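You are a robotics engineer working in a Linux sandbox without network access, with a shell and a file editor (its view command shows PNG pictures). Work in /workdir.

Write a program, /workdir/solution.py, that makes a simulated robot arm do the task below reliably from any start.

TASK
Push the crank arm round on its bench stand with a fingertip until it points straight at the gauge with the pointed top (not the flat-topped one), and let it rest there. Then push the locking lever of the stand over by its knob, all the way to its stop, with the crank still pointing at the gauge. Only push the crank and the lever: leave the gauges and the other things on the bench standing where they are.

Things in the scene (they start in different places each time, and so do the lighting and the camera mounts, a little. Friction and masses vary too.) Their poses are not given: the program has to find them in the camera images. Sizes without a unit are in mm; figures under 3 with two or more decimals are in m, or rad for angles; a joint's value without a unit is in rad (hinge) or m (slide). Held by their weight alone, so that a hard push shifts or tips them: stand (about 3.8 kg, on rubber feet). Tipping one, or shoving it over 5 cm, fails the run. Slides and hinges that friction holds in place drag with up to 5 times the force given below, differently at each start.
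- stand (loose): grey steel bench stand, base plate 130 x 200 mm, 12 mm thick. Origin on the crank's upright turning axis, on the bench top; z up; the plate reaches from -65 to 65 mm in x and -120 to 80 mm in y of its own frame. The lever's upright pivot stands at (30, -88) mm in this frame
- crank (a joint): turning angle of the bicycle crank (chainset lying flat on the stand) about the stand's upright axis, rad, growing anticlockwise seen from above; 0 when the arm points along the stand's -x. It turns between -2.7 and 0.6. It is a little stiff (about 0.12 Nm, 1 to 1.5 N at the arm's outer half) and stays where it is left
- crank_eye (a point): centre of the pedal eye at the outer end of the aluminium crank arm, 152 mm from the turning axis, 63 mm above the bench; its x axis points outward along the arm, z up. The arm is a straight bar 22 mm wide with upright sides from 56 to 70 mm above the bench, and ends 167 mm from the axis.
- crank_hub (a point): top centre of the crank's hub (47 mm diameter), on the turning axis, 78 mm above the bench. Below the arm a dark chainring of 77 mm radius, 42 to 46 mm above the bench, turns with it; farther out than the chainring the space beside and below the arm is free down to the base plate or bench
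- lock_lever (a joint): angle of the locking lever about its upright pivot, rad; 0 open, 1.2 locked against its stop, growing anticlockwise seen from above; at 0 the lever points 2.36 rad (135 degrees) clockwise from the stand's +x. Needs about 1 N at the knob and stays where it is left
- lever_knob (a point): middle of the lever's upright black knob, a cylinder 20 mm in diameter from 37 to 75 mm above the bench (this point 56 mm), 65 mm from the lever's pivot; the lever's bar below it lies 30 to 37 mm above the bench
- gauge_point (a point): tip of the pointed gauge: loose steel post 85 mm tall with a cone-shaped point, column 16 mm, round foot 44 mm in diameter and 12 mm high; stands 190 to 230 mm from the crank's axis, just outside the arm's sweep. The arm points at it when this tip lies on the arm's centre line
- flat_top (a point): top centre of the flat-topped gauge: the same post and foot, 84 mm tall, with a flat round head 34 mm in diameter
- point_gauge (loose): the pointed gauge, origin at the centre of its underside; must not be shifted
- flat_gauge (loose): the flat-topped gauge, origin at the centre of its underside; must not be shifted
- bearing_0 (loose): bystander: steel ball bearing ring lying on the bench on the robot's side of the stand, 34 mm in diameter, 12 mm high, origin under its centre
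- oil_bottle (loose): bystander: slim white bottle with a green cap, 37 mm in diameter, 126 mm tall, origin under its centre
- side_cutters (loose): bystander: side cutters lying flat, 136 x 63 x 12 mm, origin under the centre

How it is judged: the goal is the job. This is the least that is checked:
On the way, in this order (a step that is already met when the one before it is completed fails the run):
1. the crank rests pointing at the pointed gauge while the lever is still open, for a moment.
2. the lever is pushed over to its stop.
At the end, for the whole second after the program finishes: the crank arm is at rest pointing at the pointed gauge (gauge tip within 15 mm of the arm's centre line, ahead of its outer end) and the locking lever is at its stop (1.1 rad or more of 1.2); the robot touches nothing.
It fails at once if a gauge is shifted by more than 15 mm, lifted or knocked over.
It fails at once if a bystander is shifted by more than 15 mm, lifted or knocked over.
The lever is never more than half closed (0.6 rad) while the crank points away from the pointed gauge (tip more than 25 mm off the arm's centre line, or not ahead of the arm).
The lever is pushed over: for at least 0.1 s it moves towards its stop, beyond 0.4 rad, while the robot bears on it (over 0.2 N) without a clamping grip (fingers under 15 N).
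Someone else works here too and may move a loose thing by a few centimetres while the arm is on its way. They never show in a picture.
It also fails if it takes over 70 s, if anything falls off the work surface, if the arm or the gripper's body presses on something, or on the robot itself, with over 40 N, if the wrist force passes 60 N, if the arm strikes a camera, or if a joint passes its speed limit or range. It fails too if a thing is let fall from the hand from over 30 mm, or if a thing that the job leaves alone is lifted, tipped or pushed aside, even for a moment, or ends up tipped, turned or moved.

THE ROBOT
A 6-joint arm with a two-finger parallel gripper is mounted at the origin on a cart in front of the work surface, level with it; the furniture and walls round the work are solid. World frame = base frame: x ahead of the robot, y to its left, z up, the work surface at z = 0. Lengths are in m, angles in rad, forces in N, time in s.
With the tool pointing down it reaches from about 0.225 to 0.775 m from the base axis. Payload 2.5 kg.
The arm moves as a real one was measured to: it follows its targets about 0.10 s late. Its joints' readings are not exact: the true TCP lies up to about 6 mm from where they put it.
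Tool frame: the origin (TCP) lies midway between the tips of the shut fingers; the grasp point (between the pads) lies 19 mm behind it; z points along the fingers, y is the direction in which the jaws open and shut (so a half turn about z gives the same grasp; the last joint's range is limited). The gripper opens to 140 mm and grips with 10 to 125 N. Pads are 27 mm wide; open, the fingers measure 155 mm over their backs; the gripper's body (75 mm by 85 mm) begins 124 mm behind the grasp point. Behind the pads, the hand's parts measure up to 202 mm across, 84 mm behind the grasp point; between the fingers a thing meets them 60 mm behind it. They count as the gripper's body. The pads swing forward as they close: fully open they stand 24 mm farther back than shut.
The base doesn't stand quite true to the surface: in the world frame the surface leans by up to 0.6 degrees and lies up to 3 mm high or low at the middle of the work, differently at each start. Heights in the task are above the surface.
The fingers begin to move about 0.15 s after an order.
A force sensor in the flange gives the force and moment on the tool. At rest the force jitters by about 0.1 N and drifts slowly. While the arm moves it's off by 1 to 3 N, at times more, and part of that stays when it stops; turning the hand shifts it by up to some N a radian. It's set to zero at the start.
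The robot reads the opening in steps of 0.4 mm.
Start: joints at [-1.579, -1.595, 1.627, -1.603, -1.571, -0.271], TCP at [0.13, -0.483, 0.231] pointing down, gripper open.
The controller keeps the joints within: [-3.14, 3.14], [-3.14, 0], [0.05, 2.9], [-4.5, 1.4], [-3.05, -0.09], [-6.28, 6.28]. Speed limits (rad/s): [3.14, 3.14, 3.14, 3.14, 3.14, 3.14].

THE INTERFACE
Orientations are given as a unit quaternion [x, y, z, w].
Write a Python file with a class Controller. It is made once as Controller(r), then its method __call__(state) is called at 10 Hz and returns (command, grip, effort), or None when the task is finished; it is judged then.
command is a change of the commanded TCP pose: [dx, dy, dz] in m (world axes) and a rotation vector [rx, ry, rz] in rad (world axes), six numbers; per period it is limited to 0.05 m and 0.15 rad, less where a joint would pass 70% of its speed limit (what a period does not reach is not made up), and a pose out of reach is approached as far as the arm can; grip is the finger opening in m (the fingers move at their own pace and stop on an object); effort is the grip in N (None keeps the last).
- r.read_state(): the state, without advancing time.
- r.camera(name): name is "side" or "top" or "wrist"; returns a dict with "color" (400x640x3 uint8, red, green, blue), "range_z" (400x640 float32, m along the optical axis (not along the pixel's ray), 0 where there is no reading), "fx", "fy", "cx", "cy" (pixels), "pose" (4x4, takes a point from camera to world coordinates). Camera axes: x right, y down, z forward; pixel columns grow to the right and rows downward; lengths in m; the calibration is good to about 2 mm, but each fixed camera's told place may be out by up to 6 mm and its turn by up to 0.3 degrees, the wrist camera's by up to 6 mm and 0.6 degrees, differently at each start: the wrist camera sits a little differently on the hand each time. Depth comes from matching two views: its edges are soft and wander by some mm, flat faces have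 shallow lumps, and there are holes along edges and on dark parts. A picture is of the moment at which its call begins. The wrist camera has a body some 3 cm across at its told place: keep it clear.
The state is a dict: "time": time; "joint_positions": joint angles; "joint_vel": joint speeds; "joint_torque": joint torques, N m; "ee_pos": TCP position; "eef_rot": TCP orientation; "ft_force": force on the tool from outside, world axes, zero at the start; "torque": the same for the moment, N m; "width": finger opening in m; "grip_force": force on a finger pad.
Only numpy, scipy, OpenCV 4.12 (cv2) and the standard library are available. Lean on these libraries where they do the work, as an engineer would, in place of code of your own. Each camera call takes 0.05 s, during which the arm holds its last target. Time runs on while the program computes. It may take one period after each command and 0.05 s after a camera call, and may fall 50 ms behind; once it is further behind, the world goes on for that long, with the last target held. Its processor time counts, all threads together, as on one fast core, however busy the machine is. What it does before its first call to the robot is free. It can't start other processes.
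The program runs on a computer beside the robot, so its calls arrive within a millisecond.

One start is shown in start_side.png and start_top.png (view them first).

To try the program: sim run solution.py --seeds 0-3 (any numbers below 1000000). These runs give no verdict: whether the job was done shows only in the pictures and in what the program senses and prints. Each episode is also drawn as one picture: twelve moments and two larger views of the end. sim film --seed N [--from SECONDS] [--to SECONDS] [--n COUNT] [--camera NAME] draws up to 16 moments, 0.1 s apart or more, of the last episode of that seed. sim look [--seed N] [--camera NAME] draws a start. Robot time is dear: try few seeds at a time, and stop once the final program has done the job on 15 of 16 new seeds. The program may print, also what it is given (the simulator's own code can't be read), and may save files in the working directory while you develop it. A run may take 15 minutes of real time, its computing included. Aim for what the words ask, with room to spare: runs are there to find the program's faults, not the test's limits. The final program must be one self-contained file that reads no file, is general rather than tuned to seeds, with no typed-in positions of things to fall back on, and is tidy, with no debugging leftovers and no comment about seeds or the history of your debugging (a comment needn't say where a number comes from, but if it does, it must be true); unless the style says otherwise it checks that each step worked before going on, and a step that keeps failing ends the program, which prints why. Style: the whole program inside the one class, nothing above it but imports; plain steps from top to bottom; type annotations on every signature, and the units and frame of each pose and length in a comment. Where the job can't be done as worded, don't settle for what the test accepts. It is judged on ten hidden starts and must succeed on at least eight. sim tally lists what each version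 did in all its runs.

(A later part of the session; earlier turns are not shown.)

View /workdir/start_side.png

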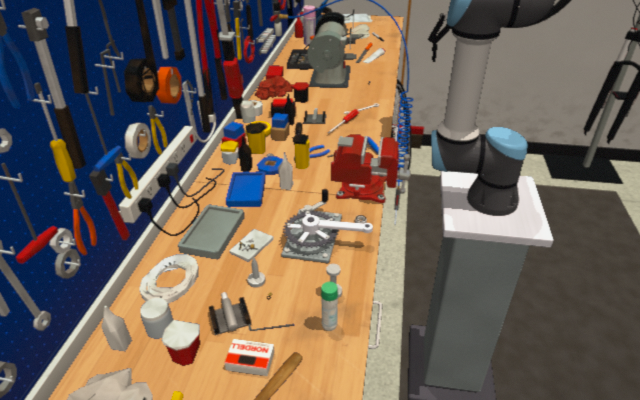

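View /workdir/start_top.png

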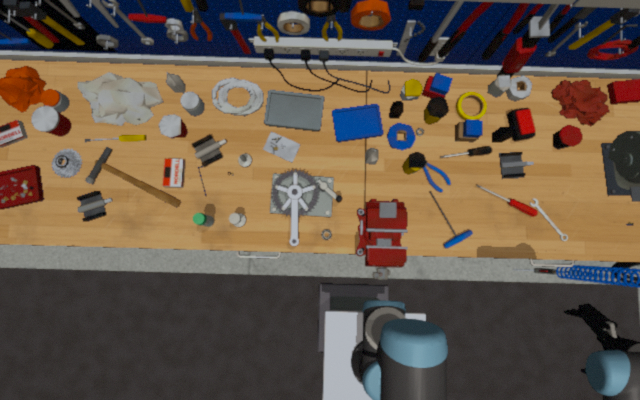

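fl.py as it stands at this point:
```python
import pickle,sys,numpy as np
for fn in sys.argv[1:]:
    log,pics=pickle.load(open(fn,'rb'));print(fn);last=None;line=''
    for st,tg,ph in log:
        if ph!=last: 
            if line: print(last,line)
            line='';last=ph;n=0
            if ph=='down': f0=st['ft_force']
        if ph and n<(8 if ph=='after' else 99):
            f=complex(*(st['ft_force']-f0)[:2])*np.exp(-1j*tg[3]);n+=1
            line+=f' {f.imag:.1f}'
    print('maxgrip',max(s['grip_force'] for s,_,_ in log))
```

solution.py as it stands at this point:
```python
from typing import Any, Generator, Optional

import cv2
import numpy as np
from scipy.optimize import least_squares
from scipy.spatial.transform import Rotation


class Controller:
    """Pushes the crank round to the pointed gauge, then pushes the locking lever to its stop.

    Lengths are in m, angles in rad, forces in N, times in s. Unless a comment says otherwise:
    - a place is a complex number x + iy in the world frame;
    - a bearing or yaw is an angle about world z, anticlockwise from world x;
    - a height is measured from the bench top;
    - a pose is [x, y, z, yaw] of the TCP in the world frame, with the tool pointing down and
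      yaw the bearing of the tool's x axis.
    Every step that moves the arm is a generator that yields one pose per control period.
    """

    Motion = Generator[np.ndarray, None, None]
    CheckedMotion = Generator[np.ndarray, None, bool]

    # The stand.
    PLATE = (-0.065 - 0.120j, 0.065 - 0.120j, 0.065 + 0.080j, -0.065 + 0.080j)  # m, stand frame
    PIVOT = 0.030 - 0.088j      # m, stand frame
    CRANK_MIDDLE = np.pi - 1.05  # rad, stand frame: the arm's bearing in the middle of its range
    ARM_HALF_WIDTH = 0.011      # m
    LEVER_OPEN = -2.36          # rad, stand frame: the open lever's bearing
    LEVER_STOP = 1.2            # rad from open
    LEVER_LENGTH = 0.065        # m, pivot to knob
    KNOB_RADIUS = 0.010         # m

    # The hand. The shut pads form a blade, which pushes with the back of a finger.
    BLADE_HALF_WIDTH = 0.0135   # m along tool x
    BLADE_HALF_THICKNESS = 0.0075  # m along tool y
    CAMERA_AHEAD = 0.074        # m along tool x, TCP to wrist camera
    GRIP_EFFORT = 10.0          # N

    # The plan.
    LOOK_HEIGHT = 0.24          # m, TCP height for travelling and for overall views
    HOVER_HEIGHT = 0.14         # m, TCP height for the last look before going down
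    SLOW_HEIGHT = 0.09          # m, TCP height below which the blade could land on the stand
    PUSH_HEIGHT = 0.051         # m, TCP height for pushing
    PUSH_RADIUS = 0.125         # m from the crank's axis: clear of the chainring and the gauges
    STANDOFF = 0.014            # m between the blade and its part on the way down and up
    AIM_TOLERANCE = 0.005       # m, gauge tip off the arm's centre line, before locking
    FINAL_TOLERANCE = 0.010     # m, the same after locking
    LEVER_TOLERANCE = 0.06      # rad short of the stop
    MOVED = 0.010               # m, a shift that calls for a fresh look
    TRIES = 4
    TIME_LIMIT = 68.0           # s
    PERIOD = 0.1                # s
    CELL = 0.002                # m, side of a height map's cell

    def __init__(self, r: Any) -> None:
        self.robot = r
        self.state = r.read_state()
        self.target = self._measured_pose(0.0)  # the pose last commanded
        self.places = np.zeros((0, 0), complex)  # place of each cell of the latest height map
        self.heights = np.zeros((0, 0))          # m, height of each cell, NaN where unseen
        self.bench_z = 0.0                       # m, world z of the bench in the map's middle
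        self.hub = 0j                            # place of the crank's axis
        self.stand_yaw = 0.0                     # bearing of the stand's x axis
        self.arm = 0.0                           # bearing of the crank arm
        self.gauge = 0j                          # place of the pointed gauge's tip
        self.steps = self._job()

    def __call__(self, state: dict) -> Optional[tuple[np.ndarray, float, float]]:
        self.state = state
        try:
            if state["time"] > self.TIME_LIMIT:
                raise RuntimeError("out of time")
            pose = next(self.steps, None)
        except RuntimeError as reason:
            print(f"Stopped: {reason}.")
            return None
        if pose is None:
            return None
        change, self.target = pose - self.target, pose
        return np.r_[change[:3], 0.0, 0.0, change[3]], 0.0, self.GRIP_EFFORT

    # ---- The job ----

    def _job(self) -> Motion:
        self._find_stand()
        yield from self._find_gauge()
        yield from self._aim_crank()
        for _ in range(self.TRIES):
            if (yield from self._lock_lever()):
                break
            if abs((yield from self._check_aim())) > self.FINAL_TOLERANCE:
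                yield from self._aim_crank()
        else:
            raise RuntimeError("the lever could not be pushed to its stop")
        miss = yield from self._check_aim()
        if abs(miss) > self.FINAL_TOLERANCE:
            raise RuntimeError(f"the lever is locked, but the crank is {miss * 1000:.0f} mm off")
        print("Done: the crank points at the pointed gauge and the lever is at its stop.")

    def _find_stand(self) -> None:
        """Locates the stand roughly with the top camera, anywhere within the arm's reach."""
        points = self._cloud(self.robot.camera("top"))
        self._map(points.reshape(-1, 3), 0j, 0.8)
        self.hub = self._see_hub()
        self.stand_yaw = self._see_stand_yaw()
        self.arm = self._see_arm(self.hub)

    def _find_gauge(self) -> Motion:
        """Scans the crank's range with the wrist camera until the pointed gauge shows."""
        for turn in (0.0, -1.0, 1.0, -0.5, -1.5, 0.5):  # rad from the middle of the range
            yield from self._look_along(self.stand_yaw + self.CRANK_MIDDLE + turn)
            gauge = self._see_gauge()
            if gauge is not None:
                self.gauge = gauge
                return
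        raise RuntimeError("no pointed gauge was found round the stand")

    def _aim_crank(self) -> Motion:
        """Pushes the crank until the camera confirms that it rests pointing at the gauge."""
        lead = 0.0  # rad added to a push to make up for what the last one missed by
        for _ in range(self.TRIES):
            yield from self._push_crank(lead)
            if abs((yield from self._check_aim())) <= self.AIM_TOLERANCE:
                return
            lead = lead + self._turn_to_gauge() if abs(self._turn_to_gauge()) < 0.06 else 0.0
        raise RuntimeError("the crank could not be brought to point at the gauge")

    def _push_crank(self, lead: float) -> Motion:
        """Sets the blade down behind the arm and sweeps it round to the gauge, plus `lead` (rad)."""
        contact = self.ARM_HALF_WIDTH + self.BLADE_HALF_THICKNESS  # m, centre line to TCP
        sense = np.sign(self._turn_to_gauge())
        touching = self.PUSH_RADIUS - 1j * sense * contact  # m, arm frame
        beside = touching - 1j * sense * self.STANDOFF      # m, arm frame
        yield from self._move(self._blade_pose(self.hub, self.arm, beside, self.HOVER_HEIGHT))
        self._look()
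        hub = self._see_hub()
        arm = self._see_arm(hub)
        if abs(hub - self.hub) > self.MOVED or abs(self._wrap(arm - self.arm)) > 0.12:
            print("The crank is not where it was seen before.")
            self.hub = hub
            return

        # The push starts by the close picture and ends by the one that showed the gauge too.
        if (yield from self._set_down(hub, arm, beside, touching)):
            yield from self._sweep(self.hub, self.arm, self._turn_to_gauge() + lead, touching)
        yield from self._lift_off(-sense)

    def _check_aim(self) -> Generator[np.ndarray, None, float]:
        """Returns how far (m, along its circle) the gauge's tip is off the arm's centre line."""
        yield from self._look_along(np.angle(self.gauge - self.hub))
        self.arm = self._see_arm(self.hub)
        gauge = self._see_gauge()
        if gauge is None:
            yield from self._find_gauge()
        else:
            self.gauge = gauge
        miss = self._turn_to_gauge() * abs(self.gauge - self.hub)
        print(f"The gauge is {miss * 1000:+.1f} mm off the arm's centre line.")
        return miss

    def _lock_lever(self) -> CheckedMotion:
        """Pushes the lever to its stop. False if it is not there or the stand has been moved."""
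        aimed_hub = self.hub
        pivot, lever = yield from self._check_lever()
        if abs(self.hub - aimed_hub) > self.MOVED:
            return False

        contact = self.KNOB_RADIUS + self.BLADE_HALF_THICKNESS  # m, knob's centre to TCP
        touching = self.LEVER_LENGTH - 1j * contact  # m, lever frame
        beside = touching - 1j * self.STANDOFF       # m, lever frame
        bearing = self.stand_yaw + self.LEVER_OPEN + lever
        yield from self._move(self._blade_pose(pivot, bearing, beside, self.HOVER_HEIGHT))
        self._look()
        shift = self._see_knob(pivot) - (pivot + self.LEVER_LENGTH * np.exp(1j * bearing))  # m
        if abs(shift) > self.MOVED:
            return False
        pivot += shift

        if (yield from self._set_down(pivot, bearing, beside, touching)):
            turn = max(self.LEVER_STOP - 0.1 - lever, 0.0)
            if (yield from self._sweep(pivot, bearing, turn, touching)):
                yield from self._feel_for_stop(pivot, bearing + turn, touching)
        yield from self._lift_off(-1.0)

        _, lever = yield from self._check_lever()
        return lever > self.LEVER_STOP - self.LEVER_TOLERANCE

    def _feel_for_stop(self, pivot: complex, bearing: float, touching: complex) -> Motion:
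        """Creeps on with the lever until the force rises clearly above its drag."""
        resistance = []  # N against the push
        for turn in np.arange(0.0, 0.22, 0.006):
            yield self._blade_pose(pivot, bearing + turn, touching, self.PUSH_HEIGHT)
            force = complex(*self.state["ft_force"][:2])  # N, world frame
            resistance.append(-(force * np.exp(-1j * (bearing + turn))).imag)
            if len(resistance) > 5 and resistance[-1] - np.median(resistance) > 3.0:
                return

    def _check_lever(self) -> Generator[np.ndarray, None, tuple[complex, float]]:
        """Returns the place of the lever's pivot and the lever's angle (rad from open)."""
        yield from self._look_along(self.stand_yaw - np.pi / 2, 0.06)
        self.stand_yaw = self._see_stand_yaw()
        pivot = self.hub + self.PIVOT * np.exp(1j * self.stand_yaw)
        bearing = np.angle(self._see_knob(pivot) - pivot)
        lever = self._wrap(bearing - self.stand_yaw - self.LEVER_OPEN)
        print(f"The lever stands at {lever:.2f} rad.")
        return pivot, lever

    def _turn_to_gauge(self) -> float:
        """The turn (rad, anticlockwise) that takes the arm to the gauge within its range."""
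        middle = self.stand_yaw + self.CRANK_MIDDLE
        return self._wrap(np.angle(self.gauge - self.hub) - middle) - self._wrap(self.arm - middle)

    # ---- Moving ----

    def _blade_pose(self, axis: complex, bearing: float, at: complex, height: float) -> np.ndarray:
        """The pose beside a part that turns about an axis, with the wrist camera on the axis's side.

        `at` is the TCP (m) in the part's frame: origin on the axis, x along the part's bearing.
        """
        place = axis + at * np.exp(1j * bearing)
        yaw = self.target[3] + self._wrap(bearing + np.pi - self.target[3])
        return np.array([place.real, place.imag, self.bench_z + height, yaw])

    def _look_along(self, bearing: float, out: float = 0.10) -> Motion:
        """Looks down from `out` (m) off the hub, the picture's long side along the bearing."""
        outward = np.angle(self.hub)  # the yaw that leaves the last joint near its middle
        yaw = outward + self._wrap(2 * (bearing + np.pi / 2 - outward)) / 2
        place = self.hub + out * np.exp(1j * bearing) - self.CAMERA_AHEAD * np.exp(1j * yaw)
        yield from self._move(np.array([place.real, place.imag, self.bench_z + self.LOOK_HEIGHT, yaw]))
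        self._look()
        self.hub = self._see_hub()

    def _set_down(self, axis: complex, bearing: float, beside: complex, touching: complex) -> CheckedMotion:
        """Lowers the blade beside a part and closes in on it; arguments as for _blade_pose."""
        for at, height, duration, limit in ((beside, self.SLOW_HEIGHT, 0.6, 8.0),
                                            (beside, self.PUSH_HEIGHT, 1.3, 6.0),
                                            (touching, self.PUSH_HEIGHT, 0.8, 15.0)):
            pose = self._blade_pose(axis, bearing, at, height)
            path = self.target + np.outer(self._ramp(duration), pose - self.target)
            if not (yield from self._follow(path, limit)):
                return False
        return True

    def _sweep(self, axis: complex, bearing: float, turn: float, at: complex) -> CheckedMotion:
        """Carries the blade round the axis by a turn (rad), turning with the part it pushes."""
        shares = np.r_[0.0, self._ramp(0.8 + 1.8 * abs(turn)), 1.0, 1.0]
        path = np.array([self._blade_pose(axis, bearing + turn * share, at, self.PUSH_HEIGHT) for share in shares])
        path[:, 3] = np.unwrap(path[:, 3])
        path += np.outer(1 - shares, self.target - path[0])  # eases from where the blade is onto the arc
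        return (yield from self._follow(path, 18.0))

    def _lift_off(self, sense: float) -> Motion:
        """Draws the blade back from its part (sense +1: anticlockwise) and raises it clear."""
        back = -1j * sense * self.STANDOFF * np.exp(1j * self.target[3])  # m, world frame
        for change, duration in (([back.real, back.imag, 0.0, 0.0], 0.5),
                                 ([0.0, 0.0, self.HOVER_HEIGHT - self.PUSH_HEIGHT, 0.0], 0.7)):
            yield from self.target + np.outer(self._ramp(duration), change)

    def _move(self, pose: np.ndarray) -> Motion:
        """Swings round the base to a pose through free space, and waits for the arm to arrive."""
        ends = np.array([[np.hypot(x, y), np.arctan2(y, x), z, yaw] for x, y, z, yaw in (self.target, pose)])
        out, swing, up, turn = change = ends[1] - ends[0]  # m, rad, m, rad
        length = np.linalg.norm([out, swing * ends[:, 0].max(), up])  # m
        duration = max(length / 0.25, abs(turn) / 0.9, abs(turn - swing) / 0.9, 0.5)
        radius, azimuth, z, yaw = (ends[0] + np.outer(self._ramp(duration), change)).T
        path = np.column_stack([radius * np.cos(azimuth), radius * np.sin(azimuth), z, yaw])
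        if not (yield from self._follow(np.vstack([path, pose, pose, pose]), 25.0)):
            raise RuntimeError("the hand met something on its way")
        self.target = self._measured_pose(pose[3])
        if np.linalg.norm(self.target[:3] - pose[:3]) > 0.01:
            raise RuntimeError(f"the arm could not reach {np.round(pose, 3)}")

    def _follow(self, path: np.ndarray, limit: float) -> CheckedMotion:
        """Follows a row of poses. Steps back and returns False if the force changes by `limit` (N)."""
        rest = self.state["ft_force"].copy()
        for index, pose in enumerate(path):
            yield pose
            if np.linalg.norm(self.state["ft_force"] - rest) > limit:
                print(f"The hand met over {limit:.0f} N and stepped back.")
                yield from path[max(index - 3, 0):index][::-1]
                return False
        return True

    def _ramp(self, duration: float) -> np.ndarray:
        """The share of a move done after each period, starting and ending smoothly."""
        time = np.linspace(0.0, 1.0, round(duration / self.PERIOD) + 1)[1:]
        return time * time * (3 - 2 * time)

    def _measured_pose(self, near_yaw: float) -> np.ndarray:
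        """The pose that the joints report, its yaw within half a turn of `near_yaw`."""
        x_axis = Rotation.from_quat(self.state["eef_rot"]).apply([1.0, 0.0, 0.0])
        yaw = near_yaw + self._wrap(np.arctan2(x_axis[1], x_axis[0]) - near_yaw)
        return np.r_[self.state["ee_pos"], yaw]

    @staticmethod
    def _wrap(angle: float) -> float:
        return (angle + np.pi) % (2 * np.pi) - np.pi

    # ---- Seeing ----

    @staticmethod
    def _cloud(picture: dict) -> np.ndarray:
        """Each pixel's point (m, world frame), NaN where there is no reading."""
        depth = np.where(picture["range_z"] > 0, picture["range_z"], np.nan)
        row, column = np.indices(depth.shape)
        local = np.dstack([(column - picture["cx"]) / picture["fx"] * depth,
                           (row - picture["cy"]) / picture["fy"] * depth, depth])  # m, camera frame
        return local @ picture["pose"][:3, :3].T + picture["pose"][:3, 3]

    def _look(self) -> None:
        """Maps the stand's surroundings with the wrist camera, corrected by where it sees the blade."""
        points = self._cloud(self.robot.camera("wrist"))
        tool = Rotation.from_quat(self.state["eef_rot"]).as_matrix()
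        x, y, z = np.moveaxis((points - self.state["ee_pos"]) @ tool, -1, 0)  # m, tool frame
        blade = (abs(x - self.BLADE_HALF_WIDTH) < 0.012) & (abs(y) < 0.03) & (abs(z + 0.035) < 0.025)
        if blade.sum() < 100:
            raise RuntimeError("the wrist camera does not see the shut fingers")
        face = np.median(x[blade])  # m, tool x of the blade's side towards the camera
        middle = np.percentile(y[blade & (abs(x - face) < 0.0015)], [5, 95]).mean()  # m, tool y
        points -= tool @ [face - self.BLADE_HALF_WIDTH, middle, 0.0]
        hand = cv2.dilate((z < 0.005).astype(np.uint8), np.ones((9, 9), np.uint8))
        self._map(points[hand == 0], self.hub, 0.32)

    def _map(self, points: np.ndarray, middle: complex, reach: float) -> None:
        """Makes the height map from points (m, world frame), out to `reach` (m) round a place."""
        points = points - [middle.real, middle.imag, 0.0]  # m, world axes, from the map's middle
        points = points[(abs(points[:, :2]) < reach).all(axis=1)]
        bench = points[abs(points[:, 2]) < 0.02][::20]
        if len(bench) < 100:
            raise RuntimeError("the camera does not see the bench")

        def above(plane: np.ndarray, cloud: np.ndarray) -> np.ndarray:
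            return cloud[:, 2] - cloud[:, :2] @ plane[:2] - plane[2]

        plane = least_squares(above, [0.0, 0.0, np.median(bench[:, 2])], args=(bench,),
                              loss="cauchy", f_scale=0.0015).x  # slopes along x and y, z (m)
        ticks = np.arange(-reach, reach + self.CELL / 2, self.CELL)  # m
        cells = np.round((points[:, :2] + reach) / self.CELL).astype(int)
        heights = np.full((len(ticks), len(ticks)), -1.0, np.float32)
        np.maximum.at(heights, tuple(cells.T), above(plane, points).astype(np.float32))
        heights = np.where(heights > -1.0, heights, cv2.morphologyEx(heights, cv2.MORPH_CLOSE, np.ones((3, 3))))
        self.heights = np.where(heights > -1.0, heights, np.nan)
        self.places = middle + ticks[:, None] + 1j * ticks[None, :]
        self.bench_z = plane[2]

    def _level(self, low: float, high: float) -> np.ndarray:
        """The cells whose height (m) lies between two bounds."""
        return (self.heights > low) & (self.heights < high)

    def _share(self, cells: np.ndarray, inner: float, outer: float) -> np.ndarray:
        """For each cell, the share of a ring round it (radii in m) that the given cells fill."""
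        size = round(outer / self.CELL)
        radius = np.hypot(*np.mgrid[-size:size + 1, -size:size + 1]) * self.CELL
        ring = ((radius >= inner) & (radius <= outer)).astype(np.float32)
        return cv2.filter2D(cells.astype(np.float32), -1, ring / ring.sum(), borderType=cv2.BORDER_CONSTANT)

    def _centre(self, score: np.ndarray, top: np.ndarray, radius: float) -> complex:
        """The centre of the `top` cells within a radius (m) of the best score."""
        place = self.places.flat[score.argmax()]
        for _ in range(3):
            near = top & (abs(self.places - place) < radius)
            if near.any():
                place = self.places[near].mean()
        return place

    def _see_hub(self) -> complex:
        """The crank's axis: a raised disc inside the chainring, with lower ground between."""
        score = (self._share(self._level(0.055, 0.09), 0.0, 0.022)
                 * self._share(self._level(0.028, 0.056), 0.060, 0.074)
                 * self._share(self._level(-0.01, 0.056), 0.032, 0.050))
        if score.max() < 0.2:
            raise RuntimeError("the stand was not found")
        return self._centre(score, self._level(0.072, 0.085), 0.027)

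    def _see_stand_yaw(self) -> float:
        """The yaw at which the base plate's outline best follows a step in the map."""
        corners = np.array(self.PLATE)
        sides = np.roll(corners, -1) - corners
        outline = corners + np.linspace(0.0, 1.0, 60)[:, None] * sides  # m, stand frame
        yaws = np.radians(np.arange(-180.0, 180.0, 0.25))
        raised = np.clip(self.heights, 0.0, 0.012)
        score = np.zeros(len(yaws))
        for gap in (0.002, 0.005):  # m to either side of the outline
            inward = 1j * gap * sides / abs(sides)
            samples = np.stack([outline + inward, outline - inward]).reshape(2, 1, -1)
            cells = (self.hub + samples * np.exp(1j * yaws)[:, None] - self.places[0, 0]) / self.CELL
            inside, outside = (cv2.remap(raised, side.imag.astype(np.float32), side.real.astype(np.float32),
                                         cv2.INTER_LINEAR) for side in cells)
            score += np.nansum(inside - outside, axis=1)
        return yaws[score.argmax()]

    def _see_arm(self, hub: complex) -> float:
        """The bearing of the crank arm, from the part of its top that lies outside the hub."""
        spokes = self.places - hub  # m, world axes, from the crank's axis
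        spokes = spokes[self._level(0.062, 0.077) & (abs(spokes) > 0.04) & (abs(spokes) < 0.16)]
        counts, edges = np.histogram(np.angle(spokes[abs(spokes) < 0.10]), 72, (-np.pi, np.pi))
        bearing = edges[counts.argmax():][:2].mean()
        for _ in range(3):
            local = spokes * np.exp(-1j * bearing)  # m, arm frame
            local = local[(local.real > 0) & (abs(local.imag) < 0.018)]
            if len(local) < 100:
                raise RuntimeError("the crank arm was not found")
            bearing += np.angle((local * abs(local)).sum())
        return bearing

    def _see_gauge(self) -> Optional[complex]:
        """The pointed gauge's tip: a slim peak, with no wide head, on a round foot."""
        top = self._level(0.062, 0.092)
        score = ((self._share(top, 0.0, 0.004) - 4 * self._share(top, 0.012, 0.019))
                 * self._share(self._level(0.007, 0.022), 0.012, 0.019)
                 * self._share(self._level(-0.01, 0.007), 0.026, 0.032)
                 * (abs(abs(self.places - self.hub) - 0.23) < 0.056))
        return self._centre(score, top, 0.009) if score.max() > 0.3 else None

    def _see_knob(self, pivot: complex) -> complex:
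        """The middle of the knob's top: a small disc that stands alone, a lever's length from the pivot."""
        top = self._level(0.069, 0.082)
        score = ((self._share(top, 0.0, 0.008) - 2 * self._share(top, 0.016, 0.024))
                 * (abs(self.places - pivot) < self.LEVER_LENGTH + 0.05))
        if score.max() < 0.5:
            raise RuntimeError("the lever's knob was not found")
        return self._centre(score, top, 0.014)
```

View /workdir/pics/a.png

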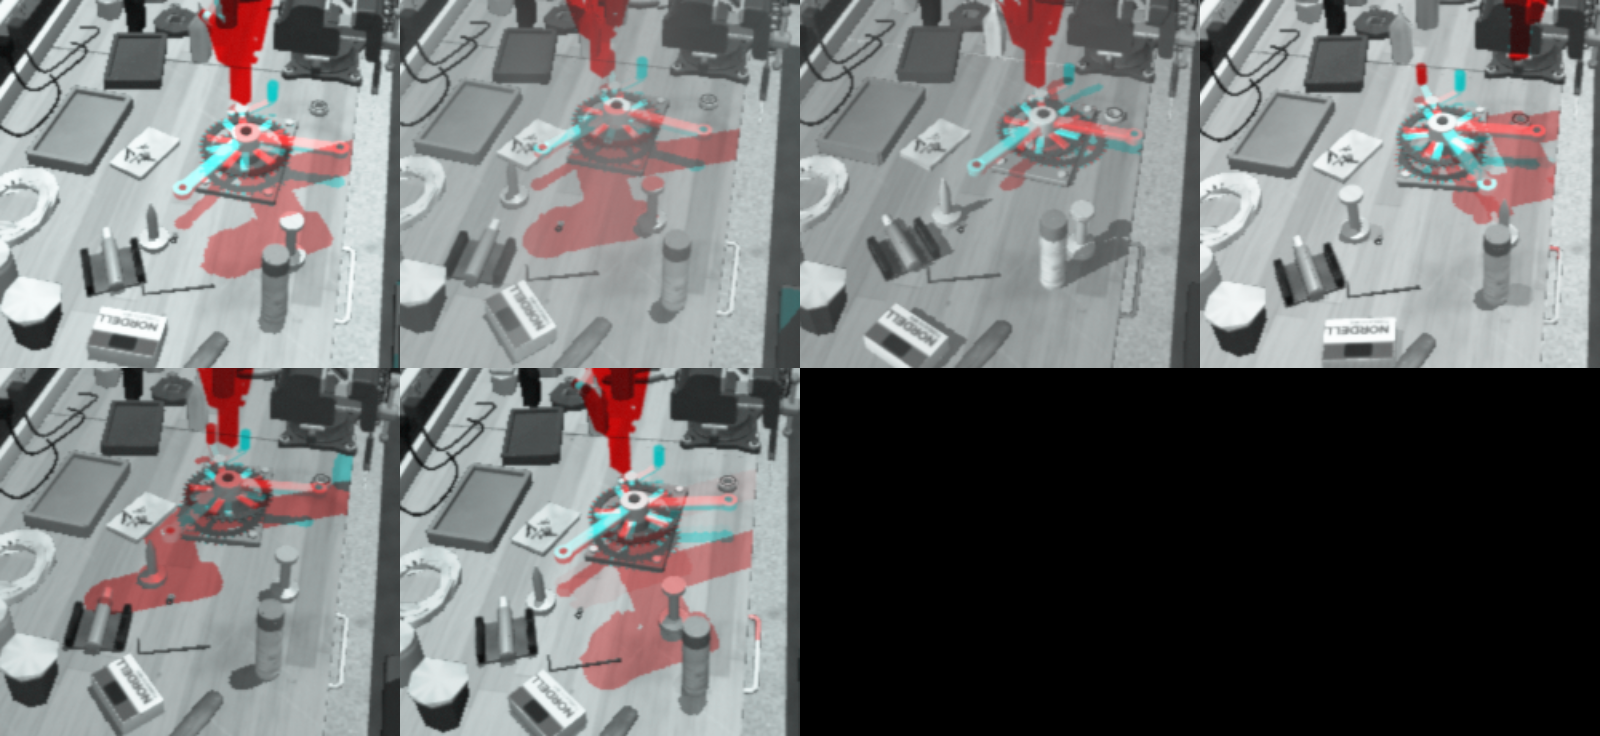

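```bash
cd /workdir; python3 - <<'E'
s=open('solution.py').read()
def rep(a,b):
    global s
    assert s.count(a)==1,a
    s=s.replace(a,b)
rep('''            yield from self._push_crank(lead)
            if abs((yield from self._check_aim())) <= self.AIM_TOLERANCE:
                return
            lead = lead + self._turn_to_gauge() if abs(self._turn_to_gauge()) < 0.06 else 0.0
''','''            pushed = yield from self._push_crank(lead)
            miss = yield from self._check_aim()
            if abs(miss) <= self.AIM_TOLERANCE:
                return
            near_miss = pushed and abs(miss) < 2 * self.AIM_TOLERANCE  # more means a thing was moved
            lead = lead + self._turn_to_gauge() if near_miss else 0.0
''')
rep("def _push_crank(self, lead: float) -> Motion:","def _push_crank(self, lead: float) -> CheckedMotion:")
rep('''        hub = self._see_hub()
        arm = self._see_arm(hub)
        if abs(hub - self.hub) > self.MOVED or abs(self._wrap(arm - self.arm)) > 0.12:
            print("The crank is not where it was seen before.")
            self.hub = hub
            return

        # The push starts by the close picture and ends by the one that showed the gauge too.
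        if (yield from self._set_down(hub, arm, beside, touching)):
            yield from self._sweep(self.hub, self.arm, self._turn_to_gauge() + lead, touching)
        yield from self._lift_off(-sense)
''','''        try:
            hub = self._see_hub()
            arm = self._see_arm(hub)
        except LookupError as reason:
            print(f"Looking again: {reason}.")
            return False
        if abs(hub - self.hub) > self.MOVED or abs(self._wrap(arm - self.arm)) > 0.12:
            print("Looking again: the crank is not where it was.")
            return False

        # The push starts by the close picture and ends by the one that showed the gauge too.
        pushed = yield from self._set_down(hub, arm, beside, touching)
        if pushed:
            pushed = yield from self._sweep(self.hub, self.arm, self._turn_to_gauge() + lead, touching)
        yield from self._lift_off(-sense)
        return pushed
''')
rep('''        if abs(self.hub - aimed_hub) > self.MOVED:
            return False
''','''        if abs(self.hub - aimed_hub) > self.MOVED:
            print("Looking again: the stand is not where it was.")
            return False
''')
rep('''        shift = self._see_knob(pivot) - (pivot + self.LEVER_LENGTH * np.exp(1j * bearing))  # m
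        if abs(shift) > self.MOVED:
            return False
''','''        try:
            shift = self._see_knob(pivot) - (pivot + self.LEVER_LENGTH * np.exp(1j * bearing))  # m
        except LookupError as reason:
            print(f"Looking again: {reason}.")
            return False
        if abs(shift) > self.MOVED:
            print("Looking again: the knob is not where it was.")
            return False
''')
for m in ("the stand was not found","the crank arm was not found","the lever's knob was not found"):
    rep(f'RuntimeError("{m}")',f'LookupError("{m}")')
rep("except RuntimeError as reason","except (RuntimeError, LookupError) as reason")
rep('''            if abs((yield from self._check_aim())) > self.FINAL_TOLERANCE:
''','''            miss = yield from self._check_aim()
            if abs(miss) > self.AIM_TOLERANCE:
''')
rep("AIM_TOLERANCE = 0.005","AIM_TOLERANCE = 0.006")
open('solution.py','w').write(s)
E
cat > inj.py <<'E'

Dev=Controller
class Controller(Dev):
    done=False; n=0
    def _find_gauge(s):
        yield from super()._find_gauge()
        if MODE==1: s.gauge=s.hub+(s.gauge-s.hub)*np.exp(-.17j)
        if MODE==2: s.hub+=-.03+.02j; s.gauge+=-.03+.02j
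    def _check_lever(s):
        p,l=yield from super()._check_lever(); s.n+=1
        if MODE==2 and s.n==1: p+=.025+.02j
        return p,l
    def _feel_for_stop(s,*a):
        if MODE==1 and not s.done: s.done=True; return
        yield from super()._feel_for_stop(*a)
E
rm data/r*; for m in 1 2; do (cat solution.py devtail.py inj.py; echo "MODE=$m") > inj$m.py; sim run inj$m.py --seeds $((m+13)); done
```

```text
seed 14: stopped at 68.11 s: the program stopped with an error, or used up its computing time (68.11 s, 0.21 s of it while the program computed)
  peaks (forces smoothed over 0.04 s; joint_speed as a share of its limit): {'wrist_N': 6.44, 'joint_speed': 0.45}
  printed:
    Traceback (most recent call last):
      File "/workdir/inj1.py", line 449, in __call__
        pickle.dump((s.log,s.pics),open(s.name,'wb'));print(s.name)
        ~~~~~~~~~~~^^^^^^^^^^^^^^^^^^^^^^^^^^^^^^^^^^
    OSError: [Errno 27] File too large
      t=0.0 hub 529.8,272.3 score 0.67
      t=4.6 hub 531.0,270.4 score 0.84
      t=6.1 hub 533.6,268.4 score 0.84
      t=6.1 gauge 614.6,445.3 score 0.82
      t=7.4 hub 529.7,269.7 score 0.66
      t=18.5 hub 534.2,268.2 score 0.86
      t=18.5 gauge 615.0,444.2 score 0.80
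    The gauge is +30.9 mm off the arm's centre line.
      t=20.6 hub 533.1,265.0 score 0.60
      t=28.0 hub 534.3,269.0 score 0.84
      t=28.0 gauge 614.7,445.0 score 0.76
    The gauge is +0.7 mm off the arm's centre line.
      t=29.2 hub 530.4,270.0 score 0.85
      t=29.2 knob 528.4,130.7 score 1.00
    The lever stands at 0.14 rad.
      t=30.8 knob 526.1,129.4 score 1.00
      t=40.2 hub 530.9,270.0 score 0.85
      t=40.2 knob 587.4,123.4 score 1.00
    The lever stands at 1.11 rad.
      t=41.4 hub 534.2,268.9 score 0.85
      t=41.4 gauge 614.2,444.6 score 0.69
    The gauge is +1.7 mm off the arm's centre line.
      t=42.6 hub 530.6,269.8 score 0.86
      t=42.6 knob 587.4,123.0 score 1.00
    The lever stands at 1.11 rad.
      t=45.3 knob 584.3,121.3 score 1.00
      t=53.7 hub 530.6,269.9 score 0.85
      t=53.7 knob 587.1,123.8 score 1.00
    The lever stands at 1.11 rad.
      t=54.9 hub 534.0,268.4 score 0.85
      t=54.9 gauge 615.0,444.3 score 0.72
    The gauge is +0.5 mm off the arm's centre line.
      t=56.1 hub 530.6,269.5 score 0.85
      t=56.1 knob 587.6,123.5 score 1.00
    The lever stands at 1.12 rad.
      t=59.0 knob 584.6,121.5 score 1.00
      t=67.4 hub 531.2,269.3 score 0.85
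      t=67.4 knob 588.1,123.6 score 1.00
    The lever stands at 1.13 rad.
    Stopped: out of time.
seed 14 drawn, picture: /workdir/pics/film_18_14.png
1 run
seed 15: ran (54.23 s, 0.23 s of it while the program computed)
  peaks (forces smoothed over 0.04 s; joint_speed as a share of its limit): {'wrist_N': 8.3, 'joint_speed': 0.46}
  printed:
      t=0.0 hub 521.1,302.0 score 0.71
      t=5.0 hub 518.1,302.6 score 0.83
      t=6.5 hub 521.5,303.2 score 0.85
      t=6.5 gauge 634.0,474.4 score 0.79
      t=7.8 hub 516.1,302.0 score 0.36
    Looking again: the crank is not where it was.
      t=9.2 hub 521.5,303.7 score 0.83
      t=9.2 gauge 634.6,475.2 score 0.75
    The gauge is -478.6 mm off the arm's centre line.
      t=10.7 hub 518.0,301.9 score 0.64
      t=22.0 hub 522.6,303.3 score 0.84
      t=22.0 gauge 634.2,474.6 score 0.75
    The gauge is -7.3 mm off the arm's centre line.
      t=24.1 hub 523.8,300.0 score 0.60
      t=31.4 hub 522.7,303.1 score 0.85
      t=31.4 gauge 633.9,474.0 score 0.79
    The gauge is +0.8 mm off the arm's centre line.
      t=32.6 hub 518.7,302.5 score 0.84
      t=32.6 knob 500.3,164.1 score 1.00
    The lever stands at 0.17 rad.
      t=34.2 knob 500.4,161.0 score 1.00
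    Looking again: the knob is not where it was.
      t=36.6 hub 522.4,303.2 score 0.84
      t=36.6 gauge 634.2,474.7 score 0.75
    The gauge is +1.5 mm off the arm's centre line.
      t=37.8 hub 518.9,302.6 score 0.84
      t=37.8 knob 500.4,163.7 score 1.00
    The lever stands at 0.19 rad.
      t=39.4 knob 499.8,161.9 score 1.00
      t=51.5 hub 518.6,302.6 score 0.84
      t=51.5 knob 561.8,152.8 score 1.00
    The lever stands at 1.22 rad.
      t=52.7 hub 522.6,303.0 score 0.84
      t=52.7 gauge 634.2,474.5 score 0.73
    The gauge is +1.0 mm off the arm's centre line.
    Done: the crank points at the pointed gauge and the lever is at its stop.
    data/r1799215715.609.pkl
seed 15 drawn, picture: /workdir/pics/film_19_15.png
1 run
```

```bash
cd /workdir; python3 - <<'E'
s=open('solution.py').read()
def rep(a,b):
    global s
    assert s.count(a)==1,a
    s=s.replace(a,b)
rep('''                yield from self._feel_for_stop(pivot, bearing + turn, touching)
''','''                rise = 3.0 if turn > 0.1 else 6.5  # N; a lever not yet moving adds its drag first
                yield from self._feel_for_stop(pivot, bearing + turn, touching, rise)
''')
rep('''bearing: float, touching: complex) -> Motion:
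        """Creeps on with the lever until the force rises clearly above its drag."""''','''bearing: float, touching: complex, rise: float) -> Motion:
        """Creeps on with the lever until the force against the blade has grown by `rise` (N)."""''')
rep("np.median(resistance) > 3.0","np.median(resistance[:10]) > rise")
open('solution.py','w').write(s)
E
sed -i 's/pickle.dump((s.log,s.pics)/pickle.dump((s.log,[])/' devtail.py; rm data/r*; (cat solution.py devtail.py inj.py; echo "MODE=1") > inj1.py; sim run inj1.py --seeds 14 | grep -v " t="; python3 fl.py data/r* | tail -6; cat solution.py
```

```text
seed 14: ran (58.51 s, 0.31 s of it while the program computed)
  peaks (forces smoothed over 0.04 s; joint_speed as a share of its limit): {'wrist_N': 12.57, 'joint_speed': 0.46}
  printed:
    The gauge is +30.6 mm off the arm's centre line.
    The gauge is +0.9 mm off the arm's centre line.
    The lever stands at 0.14 rad.
    The lever stands at 1.12 rad.
    The gauge is +0.8 mm off the arm's centre line.
    The lever stands at 1.11 rad.
    The lever stands at 1.23 rad.
    The gauge is +0.6 mm off the arm's centre line.
    Done: the crank points at the pointed gauge and the lever is at its stop.
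    data/r1799215799.532.pkl
seed 14 drawn, picture: /workdir/pics/film_20_14.png
1 run
down  0.0 0.6 0.8 0.4 0.7 0.6 0.3 0.3 0.1 0.4 0.4 -0.0 0.0 0.7 0.6 0.5 0.2 0.2 0.2 0.0 0.3 0.1 0.6 1.0 0.7 0.9 0.6
sweep  0.7 0.7 0.4 4.6 4.1 5.2 3.6 4.1 4.3 5.3 5.0 5.2 5.6 5.5 4.6 4.8 5.0 4.6 4.5 4.2 4.3 5.2 4.8 4.6 4.2 4.1 4.1 4.2
down  -0.0 -0.4 -0.7 0.2 0.0 0.1 0.1 0.2 0.4 -0.0 0.3 -0.1 -0.1 0.1 0.3 0.2 -0.1 0.4 -0.1 0.3 0.2 0.6 1.0 0.7 0.6 0.4 0.5
sweep  0.7 0.5 0.7 0.9 0.7 0.5 0.7 0.5 0.5 0.4 0.5
feel  0.5 0.5 0.6 1.6 3.6 3.9 4.3 4.0 4.2 4.1 4.1 4.3 4.2 4.2 4.2 4.3 3.7 4.5 4.1 4.2 4.1 6.8 8.8 11.0
maxgrip 5.379639565944672
from typing import Any, Generator, Optional

import cv2
import numpy as np
from scipy.optimize import least_squares
from scipy.spatial.transform import Rotation


class Controller:
    """Pushes the crank round to the pointed gauge, then pushes the locking lever to its stop.

    Lengths are in m, angles in rad, forces in N, times in s. Unless a comment says otherwise:
    - a place is a complex number x + iy in the world frame;
    - a bearing or yaw is an angle about world z, anticlockwise from world x;
    - a height is measured from the bench top;
    - a pose is [x, y, z, yaw] of the TCP in the world frame, with the tool pointing down and
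      yaw the bearing of the tool's x axis.
    Every step that moves the arm is a generator that yields one pose per control period.
    """

    Motion = Generator[np.ndarray, None, None]
    CheckedMotion = Generator[np.ndarray, None, bool]

    # The stand.
    PLATE = (-0.065 - 0.120j, 0.065 - 0.120j, 0.065 + 0.080j, -0.065 + 0.080j)  # m, stand frame
    PIVOT = 0.030 - 0.088j      # m, stand frame
    CRANK_MIDDLE = np.pi - 1.05  # rad, stand frame: the arm's bearing in the middle of its range
    ARM_HALF_WIDTH = 0.011      # m
    LEVER_OPEN = -2.36          # rad, stand frame: the open lever's bearing
    LEVER_STOP = 1.2            # rad from open
    LEVER_LENGTH = 0.065        # m, pivot to knob
    KNOB_RADIUS = 0.010         # m

    # The hand. The shut pads form a blade, which pushes with the back of a finger.
    BLADE_HALF_WIDTH = 0.0135   # m along tool x
    BLADE_HALF_THICKNESS = 0.0075  # m along tool y
    CAMERA_AHEAD = 0.074        # m along tool x, TCP to wrist camera
    GRIP_EFFORT = 10.0          # N

    # The plan.
    LOOK_HEIGHT = 0.24          # m, TCP height for travelling and for overall views
    HOVER_HEIGHT = 0.14         # m, TCP height for the last look before going down
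    SLOW_HEIGHT = 0.09          # m, TCP height below which the blade could land on the stand
    PUSH_HEIGHT = 0.051         # m, TCP height for pushing
    PUSH_RADIUS = 0.125         # m from the crank's axis: clear of the chainring and the gauges
    STANDOFF = 0.014            # m between the blade and its part on the way down and up
    AIM_TOLERANCE = 0.006       # m, gauge tip off the arm's centre line, before locking
    FINAL_TOLERANCE = 0.010     # m, the same after locking
    LEVER_TOLERANCE = 0.06      # rad short of the stop
    MOVED = 0.010               # m, a shift that calls for a fresh look
    TRIES = 4
    TIME_LIMIT = 68.0           # s
    PERIOD = 0.1                # s
    CELL = 0.002                # m, side of a height map's cell

    def __init__(self, r: Any) -> None:
        self.robot = r
        self.state = r.read_state()
        self.target = self._measured_pose(0.0)  # the pose last commanded
        self.places = np.zeros((0, 0), complex)  # place of each cell of the latest height map
        self.heights = np.zeros((0, 0))          # m, height of each cell, NaN where unseen
        self.bench_z = 0.0                       # m, world z of the bench in the map's middle
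        self.hub = 0j                            # place of the crank's axis
        self.stand_yaw = 0.0                     # bearing of the stand's x axis
        self.arm = 0.0                           # bearing of the crank arm
        self.gauge = 0j                          # place of the pointed gauge's tip
        self.steps = self._job()

    def __call__(self, state: dict) -> Optional[tuple[np.ndarray, float, float]]:
        self.state = state
        try:
            if state["time"] > self.TIME_LIMIT:
                raise RuntimeError("out of time")
            pose = next(self.steps, None)
        except (RuntimeError, LookupError) as reason:
            print(f"Stopped: {reason}.")
            return None
        if pose is None:
            return None
        change, self.target = pose - self.target, pose
        return np.r_[change[:3], 0.0, 0.0, change[3]], 0.0, self.GRIP_EFFORT

    # ---- The job ----

    def _job(self) -> Motion:
        self._find_stand()
        yield from self._find_gauge()
        yield from self._aim_crank()
        for _ in range(self.TRIES):
            if (yield from self._lock_lever()):
                break
            miss = yield from self._check_aim()
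            if abs(miss) > self.AIM_TOLERANCE:
                yield from self._aim_crank()
        else:
            raise RuntimeError("the lever could not be pushed to its stop")
        miss = yield from self._check_aim()
        if abs(miss) > self.FINAL_TOLERANCE:
            raise RuntimeError(f"the lever is locked, but the crank is {miss * 1000:.0f} mm off")
        print("Done: the crank points at the pointed gauge and the lever is at its stop.")

    def _find_stand(self) -> None:
        """Locates the stand roughly with the top camera, anywhere within the arm's reach."""
        points = self._cloud(self.robot.camera("top"))
        self._map(points.reshape(-1, 3), 0j, 0.8)
        self.hub = self._see_hub()
        self.stand_yaw = self._see_stand_yaw()
        self.arm = self._see_arm(self.hub)

    def _find_gauge(self) -> Motion:
        """Scans the crank's range with the wrist camera until the pointed gauge shows."""
        for turn in (0.0, -1.0, 1.0, -0.5, -1.5, 0.5):  # rad from the middle of the range
            yield from self._look_along(self.stand_yaw + self.CRANK_MIDDLE + turn)
            gauge = self._see_gauge()
            if gauge is not None:
                self.gauge = gauge
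                return
        raise RuntimeError("no pointed gauge was found round the stand")

    def _aim_crank(self) -> Motion:
        """Pushes the crank until the camera confirms that it rests pointing at the gauge."""
        lead = 0.0  # rad added to a push to make up for what the last one missed by
        for _ in range(self.TRIES):
            pushed = yield from self._push_crank(lead)
            miss = yield from self._check_aim()
            if abs(miss) <= self.AIM_TOLERANCE:
                return
            near_miss = pushed and abs(miss) < 2 * self.AIM_TOLERANCE  # more means a thing was moved
            lead = lead + self._turn_to_gauge() if near_miss else 0.0
        raise RuntimeError("the crank could not be brought to point at the gauge")

    def _push_crank(self, lead: float) -> CheckedMotion:
        """Sets the blade down behind the arm and sweeps it round to the gauge, plus `lead` (rad)."""
        contact = self.ARM_HALF_WIDTH + self.BLADE_HALF_THICKNESS  # m, centre line to TCP
        sense = np.sign(self._turn_to_gauge())
        touching = self.PUSH_RADIUS - 1j * sense * contact  # m, arm frame
        beside = touching - 1j * sense * self.STANDOFF      # m, arm frame
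        yield from self._move(self._blade_pose(self.hub, self.arm, beside, self.HOVER_HEIGHT))
        self._look()
        try:
            hub = self._see_hub()
            arm = self._see_arm(hub)
        except LookupError as reason:
            print(f"Looking again: {reason}.")
            return False
        if abs(hub - self.hub) > self.MOVED or abs(self._wrap(arm - self.arm)) > 0.12:
            print("Looking again: the crank is not where it was.")
            return False

        # The push starts by the close picture and ends by the one that showed the gauge too.
        pushed = yield from self._set_down(hub, arm, beside, touching)
        if pushed:
            pushed = yield from self._sweep(self.hub, self.arm, self._turn_to_gauge() + lead, touching)
        yield from self._lift_off(-sense)
        return pushed

    def _check_aim(self) -> Generator[np.ndarray, None, float]:
        """Returns how far (m, along its circle) the gauge's tip is off the arm's centre line."""
        yield from self._look_along(np.angle(self.gauge - self.hub))
        self.arm = self._see_arm(self.hub)
        gauge = self._see_gauge()
        if gauge is None:
            yield from self._find_gauge()
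        else:
            self.gauge = gauge
        miss = self._turn_to_gauge() * abs(self.gauge - self.hub)
        print(f"The gauge is {miss * 1000:+.1f} mm off the arm's centre line.")
        return miss

    def _lock_lever(self) -> CheckedMotion:
        """Pushes the lever to its stop. False if it is not there or the stand has been moved."""
        aimed_hub = self.hub
        pivot, lever = yield from self._check_lever()
        if abs(self.hub - aimed_hub) > self.MOVED:
            print("Looking again: the stand is not where it was.")
            return False

        contact = self.KNOB_RADIUS + self.BLADE_HALF_THICKNESS  # m, knob's centre to TCP
        touching = self.LEVER_LENGTH - 1j * contact  # m, lever frame
        beside = touching - 1j * self.STANDOFF       # m, lever frame
        bearing = self.stand_yaw + self.LEVER_OPEN + lever
        yield from self._move(self._blade_pose(pivot, bearing, beside, self.HOVER_HEIGHT))
        self._look()
        try:
            shift = self._see_knob(pivot) - (pivot + self.LEVER_LENGTH * np.exp(1j * bearing))  # m
        except LookupError as reason:
            print(f"Looking again: {reason}.")
            return False
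        if abs(shift) > self.MOVED:
            print("Looking again: the knob is not where it was.")
            return False
        pivot += shift

        if (yield from self._set_down(pivot, bearing, beside, touching)):
            turn = max(self.LEVER_STOP - 0.1 - lever, 0.0)
            if (yield from self._sweep(pivot, bearing, turn, touching)):
                rise = 3.0 if turn > 0.1 else 6.5  # N; a lever not yet moving adds its drag first
                yield from self._feel_for_stop(pivot, bearing + turn, touching, rise)
        yield from self._lift_off(-1.0)

        _, lever = yield from self._check_lever()
        return lever > self.LEVER_STOP - self.LEVER_TOLERANCE

    def _feel_for_stop(self, pivot: complex, bearing: float, touching: complex, rise: float) -> Motion:
        """Creeps on with the lever until the force against the blade has grown by `rise` (N)."""
        resistance = []  # N against the push
        for turn in np.arange(0.0, 0.22, 0.006):
            yield self._blade_pose(pivot, bearing + turn, touching, self.PUSH_HEIGHT)
            force = complex(*self.state["ft_force"][:2])  # N, world frame
            resistance.append(-(force * np.exp(-1j * (bearing + turn))).imag)
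            if len(resistance) > 5 and resistance[-1] - np.median(resistance[:10]) > rise:
                return

    def _check_lever(self) -> Generator[np.ndarray, None, tuple[complex, float]]:
        """Returns the place of the lever's pivot and the lever's angle (rad from open)."""
        yield from self._look_along(self.stand_yaw - np.pi / 2, 0.06)
        self.stand_yaw = self._see_stand_yaw()
        pivot = self.hub + self.PIVOT * np.exp(1j * self.stand_yaw)
        bearing = np.angle(self._see_knob(pivot) - pivot)
        lever = self._wrap(bearing - self.stand_yaw - self.LEVER_OPEN)
        print(f"The lever stands at {lever:.2f} rad.")
        return pivot, lever

    def _turn_to_gauge(self) -> float:
        """The turn (rad, anticlockwise) that takes the arm to the gauge within its range."""
        middle = self.stand_yaw + self.CRANK_MIDDLE
        return self._wrap(np.angle(self.gauge - self.hub) - middle) - self._wrap(self.arm - middle)

    # ---- Moving ----

    def _blade_pose(self, axis: complex, bearing: float, at: complex, height: float) -> np.ndarray:
        """The pose beside a part that turns about an axis, with the wrist camera on the axis's side.

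        `at` is the TCP (m) in the part's frame: origin on the axis, x along the part's bearing.
        """
        place = axis + at * np.exp(1j * bearing)
        yaw = self.target[3] + self._wrap(bearing + np.pi - self.target[3])
        return np.array([place.real, place.imag, self.bench_z + height, yaw])

    def _look_along(self, bearing: float, out: float = 0.10) -> Motion:
        """Looks down from `out` (m) off the hub, the picture's long side along the bearing."""
        outward = np.angle(self.hub)  # the yaw that leaves the last joint near its middle
        yaw = outward + self._wrap(2 * (bearing + np.pi / 2 - outward)) / 2
        place = self.hub + out * np.exp(1j * bearing) - self.CAMERA_AHEAD * np.exp(1j * yaw)
        yield from self._move(np.array([place.real, place.imag, self.bench_z + self.LOOK_HEIGHT, yaw]))
        self._look()
        self.hub = self._see_hub()

    def _set_down(self, axis: complex, bearing: float, beside: complex, touching: complex) -> CheckedMotion:
        """Lowers the blade beside a part and closes in on it; arguments as for _blade_pose."""
        for at, height, duration, limit in ((beside, self.SLOW_HEIGHT, 0.6, 8.0),
                                            (beside, self.PUSH_HEIGHT, 1.3, 6.0),
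                                            (touching, self.PUSH_HEIGHT, 0.8, 15.0)):
            pose = self._blade_pose(axis, bearing, at, height)
            path = self.target + np.outer(self._ramp(duration), pose - self.target)
            if not (yield from self._follow(path, limit)):
                return False
        return True

    def _sweep(self, axis: complex, bearing: float, turn: float, at: complex) -> CheckedMotion:
        """Carries the blade round the axis by a turn (rad), turning with the part it pushes."""
        shares = np.r_[0.0, self._ramp(0.8 + 1.8 * abs(turn)), 1.0, 1.0]
        path = np.array([self._blade_pose(axis, bearing + turn * share, at, self.PUSH_HEIGHT) for share in shares])
        path[:, 3] = np.unwrap(path[:, 3])
        path += np.outer(1 - shares, self.target - path[0])  # eases from where the blade is onto the arc
        return (yield from self._follow(path, 18.0))

    def _lift_off(self, sense: float) -> Motion:
        """Draws the blade back from its part (sense +1: anticlockwise) and raises it clear."""
        back = -1j * sense * self.STANDOFF * np.exp(1j * self.target[3])  # m, world frame
        for change, duration in (([back.real, back.imag, 0.0, 0.0], 0.5),
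                                 ([0.0, 0.0, self.HOVER_HEIGHT - self.PUSH_HEIGHT, 0.0], 0.7)):
            yield from self.target + np.outer(self._ramp(duration), change)

    def _move(self, pose: np.ndarray) -> Motion:
        """Swings round the base to a pose through free space, and waits for the arm to arrive."""
        ends = np.array([[np.hypot(x, y), np.arctan2(y, x), z, yaw] for x, y, z, yaw in (self.target, pose)])
        out, swing, up, turn = change = ends[1] - ends[0]  # m, rad, m, rad
        length = np.linalg.norm([out, swing * ends[:, 0].max(), up])  # m
        duration = max(length / 0.25, abs(turn) / 0.9, abs(turn - swing) / 0.9, 0.5)
        radius, azimuth, z, yaw = (ends[0] + np.outer(self._ramp(duration), change)).T
        path = np.column_stack([radius * np.cos(azimuth), radius * np.sin(azimuth), z, yaw])
        if not (yield from self._follow(np.vstack([path, pose, pose, pose]), 25.0)):
            raise RuntimeError("the hand met something on its way")
        self.target = self._measured_pose(pose[3])
        if np.linalg.norm(self.target[:3] - pose[:3]) > 0.01:
            raise RuntimeError(f"the arm could not reach {np.round(pose, 3)}")

    def _follow(self, path: np.ndarray, limit: float) -> CheckedMotion:
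        """Follows a row of poses. Steps back and returns False if the force changes by `limit` (N)."""
        rest = self.state["ft_force"].copy()
        for index, pose in enumerate(path):
            yield pose
            if np.linalg.norm(self.state["ft_force"] - rest) > limit:
                print(f"The hand met over {limit:.0f} N and stepped back.")
                yield from path[max(index - 3, 0):index][::-1]
                return False
        return True

    def _ramp(self, duration: float) -> np.ndarray:
        """The share of a move done after each period, starting and ending smoothly."""
        time = np.linspace(0.0, 1.0, round(duration / self.PERIOD) + 1)[1:]
        return time * time * (3 - 2 * time)

    def _measured_pose(self, near_yaw: float) -> np.ndarray:
        """The pose that the joints report, its yaw within half a turn of `near_yaw`."""
        x_axis = Rotation.from_quat(self.state["eef_rot"]).apply([1.0, 0.0, 0.0])
        yaw = near_yaw + self._wrap(np.arctan2(x_axis[1], x_axis[0]) - near_yaw)
        return np.r_[self.state["ee_pos"], yaw]

    @staticmethod
    def _wrap(angle: float) -> float:
        return (angle + np.pi) % (2 * np.pi) - np.pi

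    # ---- Seeing ----

    @staticmethod
    def _cloud(picture: dict) -> np.ndarray:
        """Each pixel's point (m, world frame), NaN where there is no reading."""
        depth = np.where(picture["range_z"] > 0, picture["range_z"], np.nan)
        row, column = np.indices(depth.shape)
        local = np.dstack([(column - picture["cx"]) / picture["fx"] * depth,
                           (row - picture["cy"]) / picture["fy"] * depth, depth])  # m, camera frame
        return local @ picture["pose"][:3, :3].T + picture["pose"][:3, 3]

    def _look(self) -> None:
        """Maps the stand's surroundings with the wrist camera, corrected by where it sees the blade."""
        points = self._cloud(self.robot.camera("wrist"))
        tool = Rotation.from_quat(self.state["eef_rot"]).as_matrix()
        x, y, z = np.moveaxis((points - self.state["ee_pos"]) @ tool, -1, 0)  # m, tool frame
        blade = (abs(x - self.BLADE_HALF_WIDTH) < 0.012) & (abs(y) < 0.03) & (abs(z + 0.035) < 0.025)
        if blade.sum() < 100:
            raise RuntimeError("the wrist camera does not see the shut fingers")
        face = np.median(x[blade])  # m, tool x of the blade's side towards the camera
        middle = np.percentile(y[blade & (abs(x - face) < 0.0015)], [5, 95]).mean()  # m, tool y
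        points -= tool @ [face - self.BLADE_HALF_WIDTH, middle, 0.0]
        hand = cv2.dilate((z < 0.005).astype(np.uint8), np.ones((9, 9), np.uint8))
        self._map(points[hand == 0], self.hub, 0.32)

    def _map(self, points: np.ndarray, middle: complex, reach: float) -> None:
        """Makes the height map from points (m, world frame), out to `reach` (m) round a place."""
        points = points - [middle.real, middle.imag, 0.0]  # m, world axes, from the map's middle
        points = points[(abs(points[:, :2]) < reach).all(axis=1)]
        bench = points[abs(points[:, 2]) < 0.02][::20]
        if len(bench) < 100:
            raise RuntimeError("the camera does not see the bench")

        def above(plane: np.ndarray, cloud: np.ndarray) -> np.ndarray:
            return cloud[:, 2] - cloud[:, :2] @ plane[:2] - plane[2]

        plane = least_squares(above, [0.0, 0.0, np.median(bench[:, 2])], args=(bench,),
                              loss="cauchy", f_scale=0.0015).x  # slopes along x and y, z (m)
        ticks = np.arange(-reach, reach + self.CELL / 2, self.CELL)  # m
        cells = np.round((points[:, :2] + reach) / self.CELL).astype(int)
        heights = np.full((len(ticks), len(ticks)), -1.0, np.float32)
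        np.maximum.at(heights, tuple(cells.T), above(plane, points).astype(np.float32))
        heights = np.where(heights > -1.0, heights, cv2.morphologyEx(heights, cv2.MORPH_CLOSE, np.ones((3, 3))))
        self.heights = np.where(heights > -1.0, heights, np.nan)
        self.places = middle + ticks[:, None] + 1j * ticks[None, :]
        self.bench_z = plane[2]

    def _level(self, low: float, high: float) -> np.ndarray:
        """The cells whose height (m) lies between two bounds."""
        return (self.heights > low) & (self.heights < high)

    def _share(self, cells: np.ndarray, inner: float, outer: float) -> np.ndarray:
        """For each cell, the share of a ring round it (radii in m) that the given cells fill."""
        size = round(outer / self.CELL)
        radius = np.hypot(*np.mgrid[-size:size + 1, -size:size + 1]) * self.CELL
        ring = ((radius >= inner) & (radius <= outer)).astype(np.float32)
        return cv2.filter2D(cells.astype(np.float32), -1, ring / ring.sum(), borderType=cv2.BORDER_CONSTANT)

    def _centre(self, score: np.ndarray, top: np.ndarray, radius: float) -> complex:
        """The centre of the `top` cells within a radius (m) of the best score."""
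        place = self.places.flat[score.argmax()]
        for _ in range(3):
            near = top & (abs(self.places - place) < radius)
            if near.any():
                place = self.places[near].mean()
        return place

    def _see_hub(self) -> complex:
        """The crank's axis: a raised disc inside the chainring, with lower ground between."""
        score = (self._share(self._level(0.055, 0.09), 0.0, 0.022)
                 * self._share(self._level(0.028, 0.056), 0.060, 0.074)
                 * self._share(self._level(-0.01, 0.056), 0.032, 0.050))
        if score.max() < 0.2:
            raise LookupError("the stand was not found")
        return self._centre(score, self._level(0.072, 0.085), 0.027)

    def _see_stand_yaw(self) -> float:
        """The yaw at which the base plate's outline best follows a step in the map."""
        corners = np.array(self.PLATE)
        sides = np.roll(corners, -1) - corners
        outline = corners + np.linspace(0.0, 1.0, 60)[:, None] * sides  # m, stand frame
        yaws = np.radians(np.arange(-180.0, 180.0, 0.25))
        raised = np.clip(self.heights, 0.0, 0.012)
        score = np.zeros(len(yaws))
        for gap in (0.002, 0.005):  # m to either side of the outline
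            inward = 1j * gap * sides / abs(sides)
            samples = np.stack([outline + inward, outline - inward]).reshape(2, 1, -1)
            cells = (self.hub + samples * np.exp(1j * yaws)[:, None] - self.places[0, 0]) / self.CELL
            inside, outside = (cv2.remap(raised, side.imag.astype(np.float32), side.real.astype(np.float32),
                                         cv2.INTER_LINEAR) for side in cells)
            score += np.nansum(inside - outside, axis=1)
        return yaws[score.argmax()]

    def _see_arm(self, hub: complex) -> float:
        """The bearing of the crank arm, from the part of its top that lies outside the hub."""
        spokes = self.places - hub  # m, world axes, from the crank's axis
        spokes = spokes[self._level(0.062, 0.077) & (abs(spokes) > 0.04) & (abs(spokes) < 0.16)]
        counts, edges = np.histogram(np.angle(spokes[abs(spokes) < 0.10]), 72, (-np.pi, np.pi))
        bearing = edges[counts.argmax():][:2].mean()
        for _ in range(3):
            local = spokes * np.exp(-1j * bearing)  # m, arm frame
            local = local[(local.real > 0) & (abs(local.imag) < 0.018)]
            if len(local) < 100:
                raise LookupError("the crank arm was not found")
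            bearing += np.angle((local * abs(local)).sum())
        return bearing

    def _see_gauge(self) -> Optional[complex]:
        """The pointed gauge's tip: a slim peak, with no wide head, on a round foot."""
        top = self._level(0.062, 0.092)
        score = ((self._share(top, 0.0, 0.004) - 4 * self._share(top, 0.012, 0.019))
                 * self._share(self._level(0.007, 0.022), 0.012, 0.019)
                 * self._share(self._level(-0.01, 0.007), 0.026, 0.032)
                 * (abs(abs(self.places - self.hub) - 0.23) < 0.056))
        return self._centre(score, top, 0.009) if score.max() > 0.3 else None

    def _see_knob(self, pivot: complex) -> complex:
        """The middle of the knob's top: a small disc that stands alone, a lever's length from the pivot."""
        top = self._level(0.069, 0.082)
        score = ((self._share(top, 0.0, 0.008) - 2 * self._share(top, 0.016, 0.024))
                 * (abs(self.places - pivot) < self.LEVER_LENGTH + 0.05))
        if score.max() < 0.5:
            raise LookupError("the lever's knob was not found")
        return self._centre(score, top, 0.014)
```

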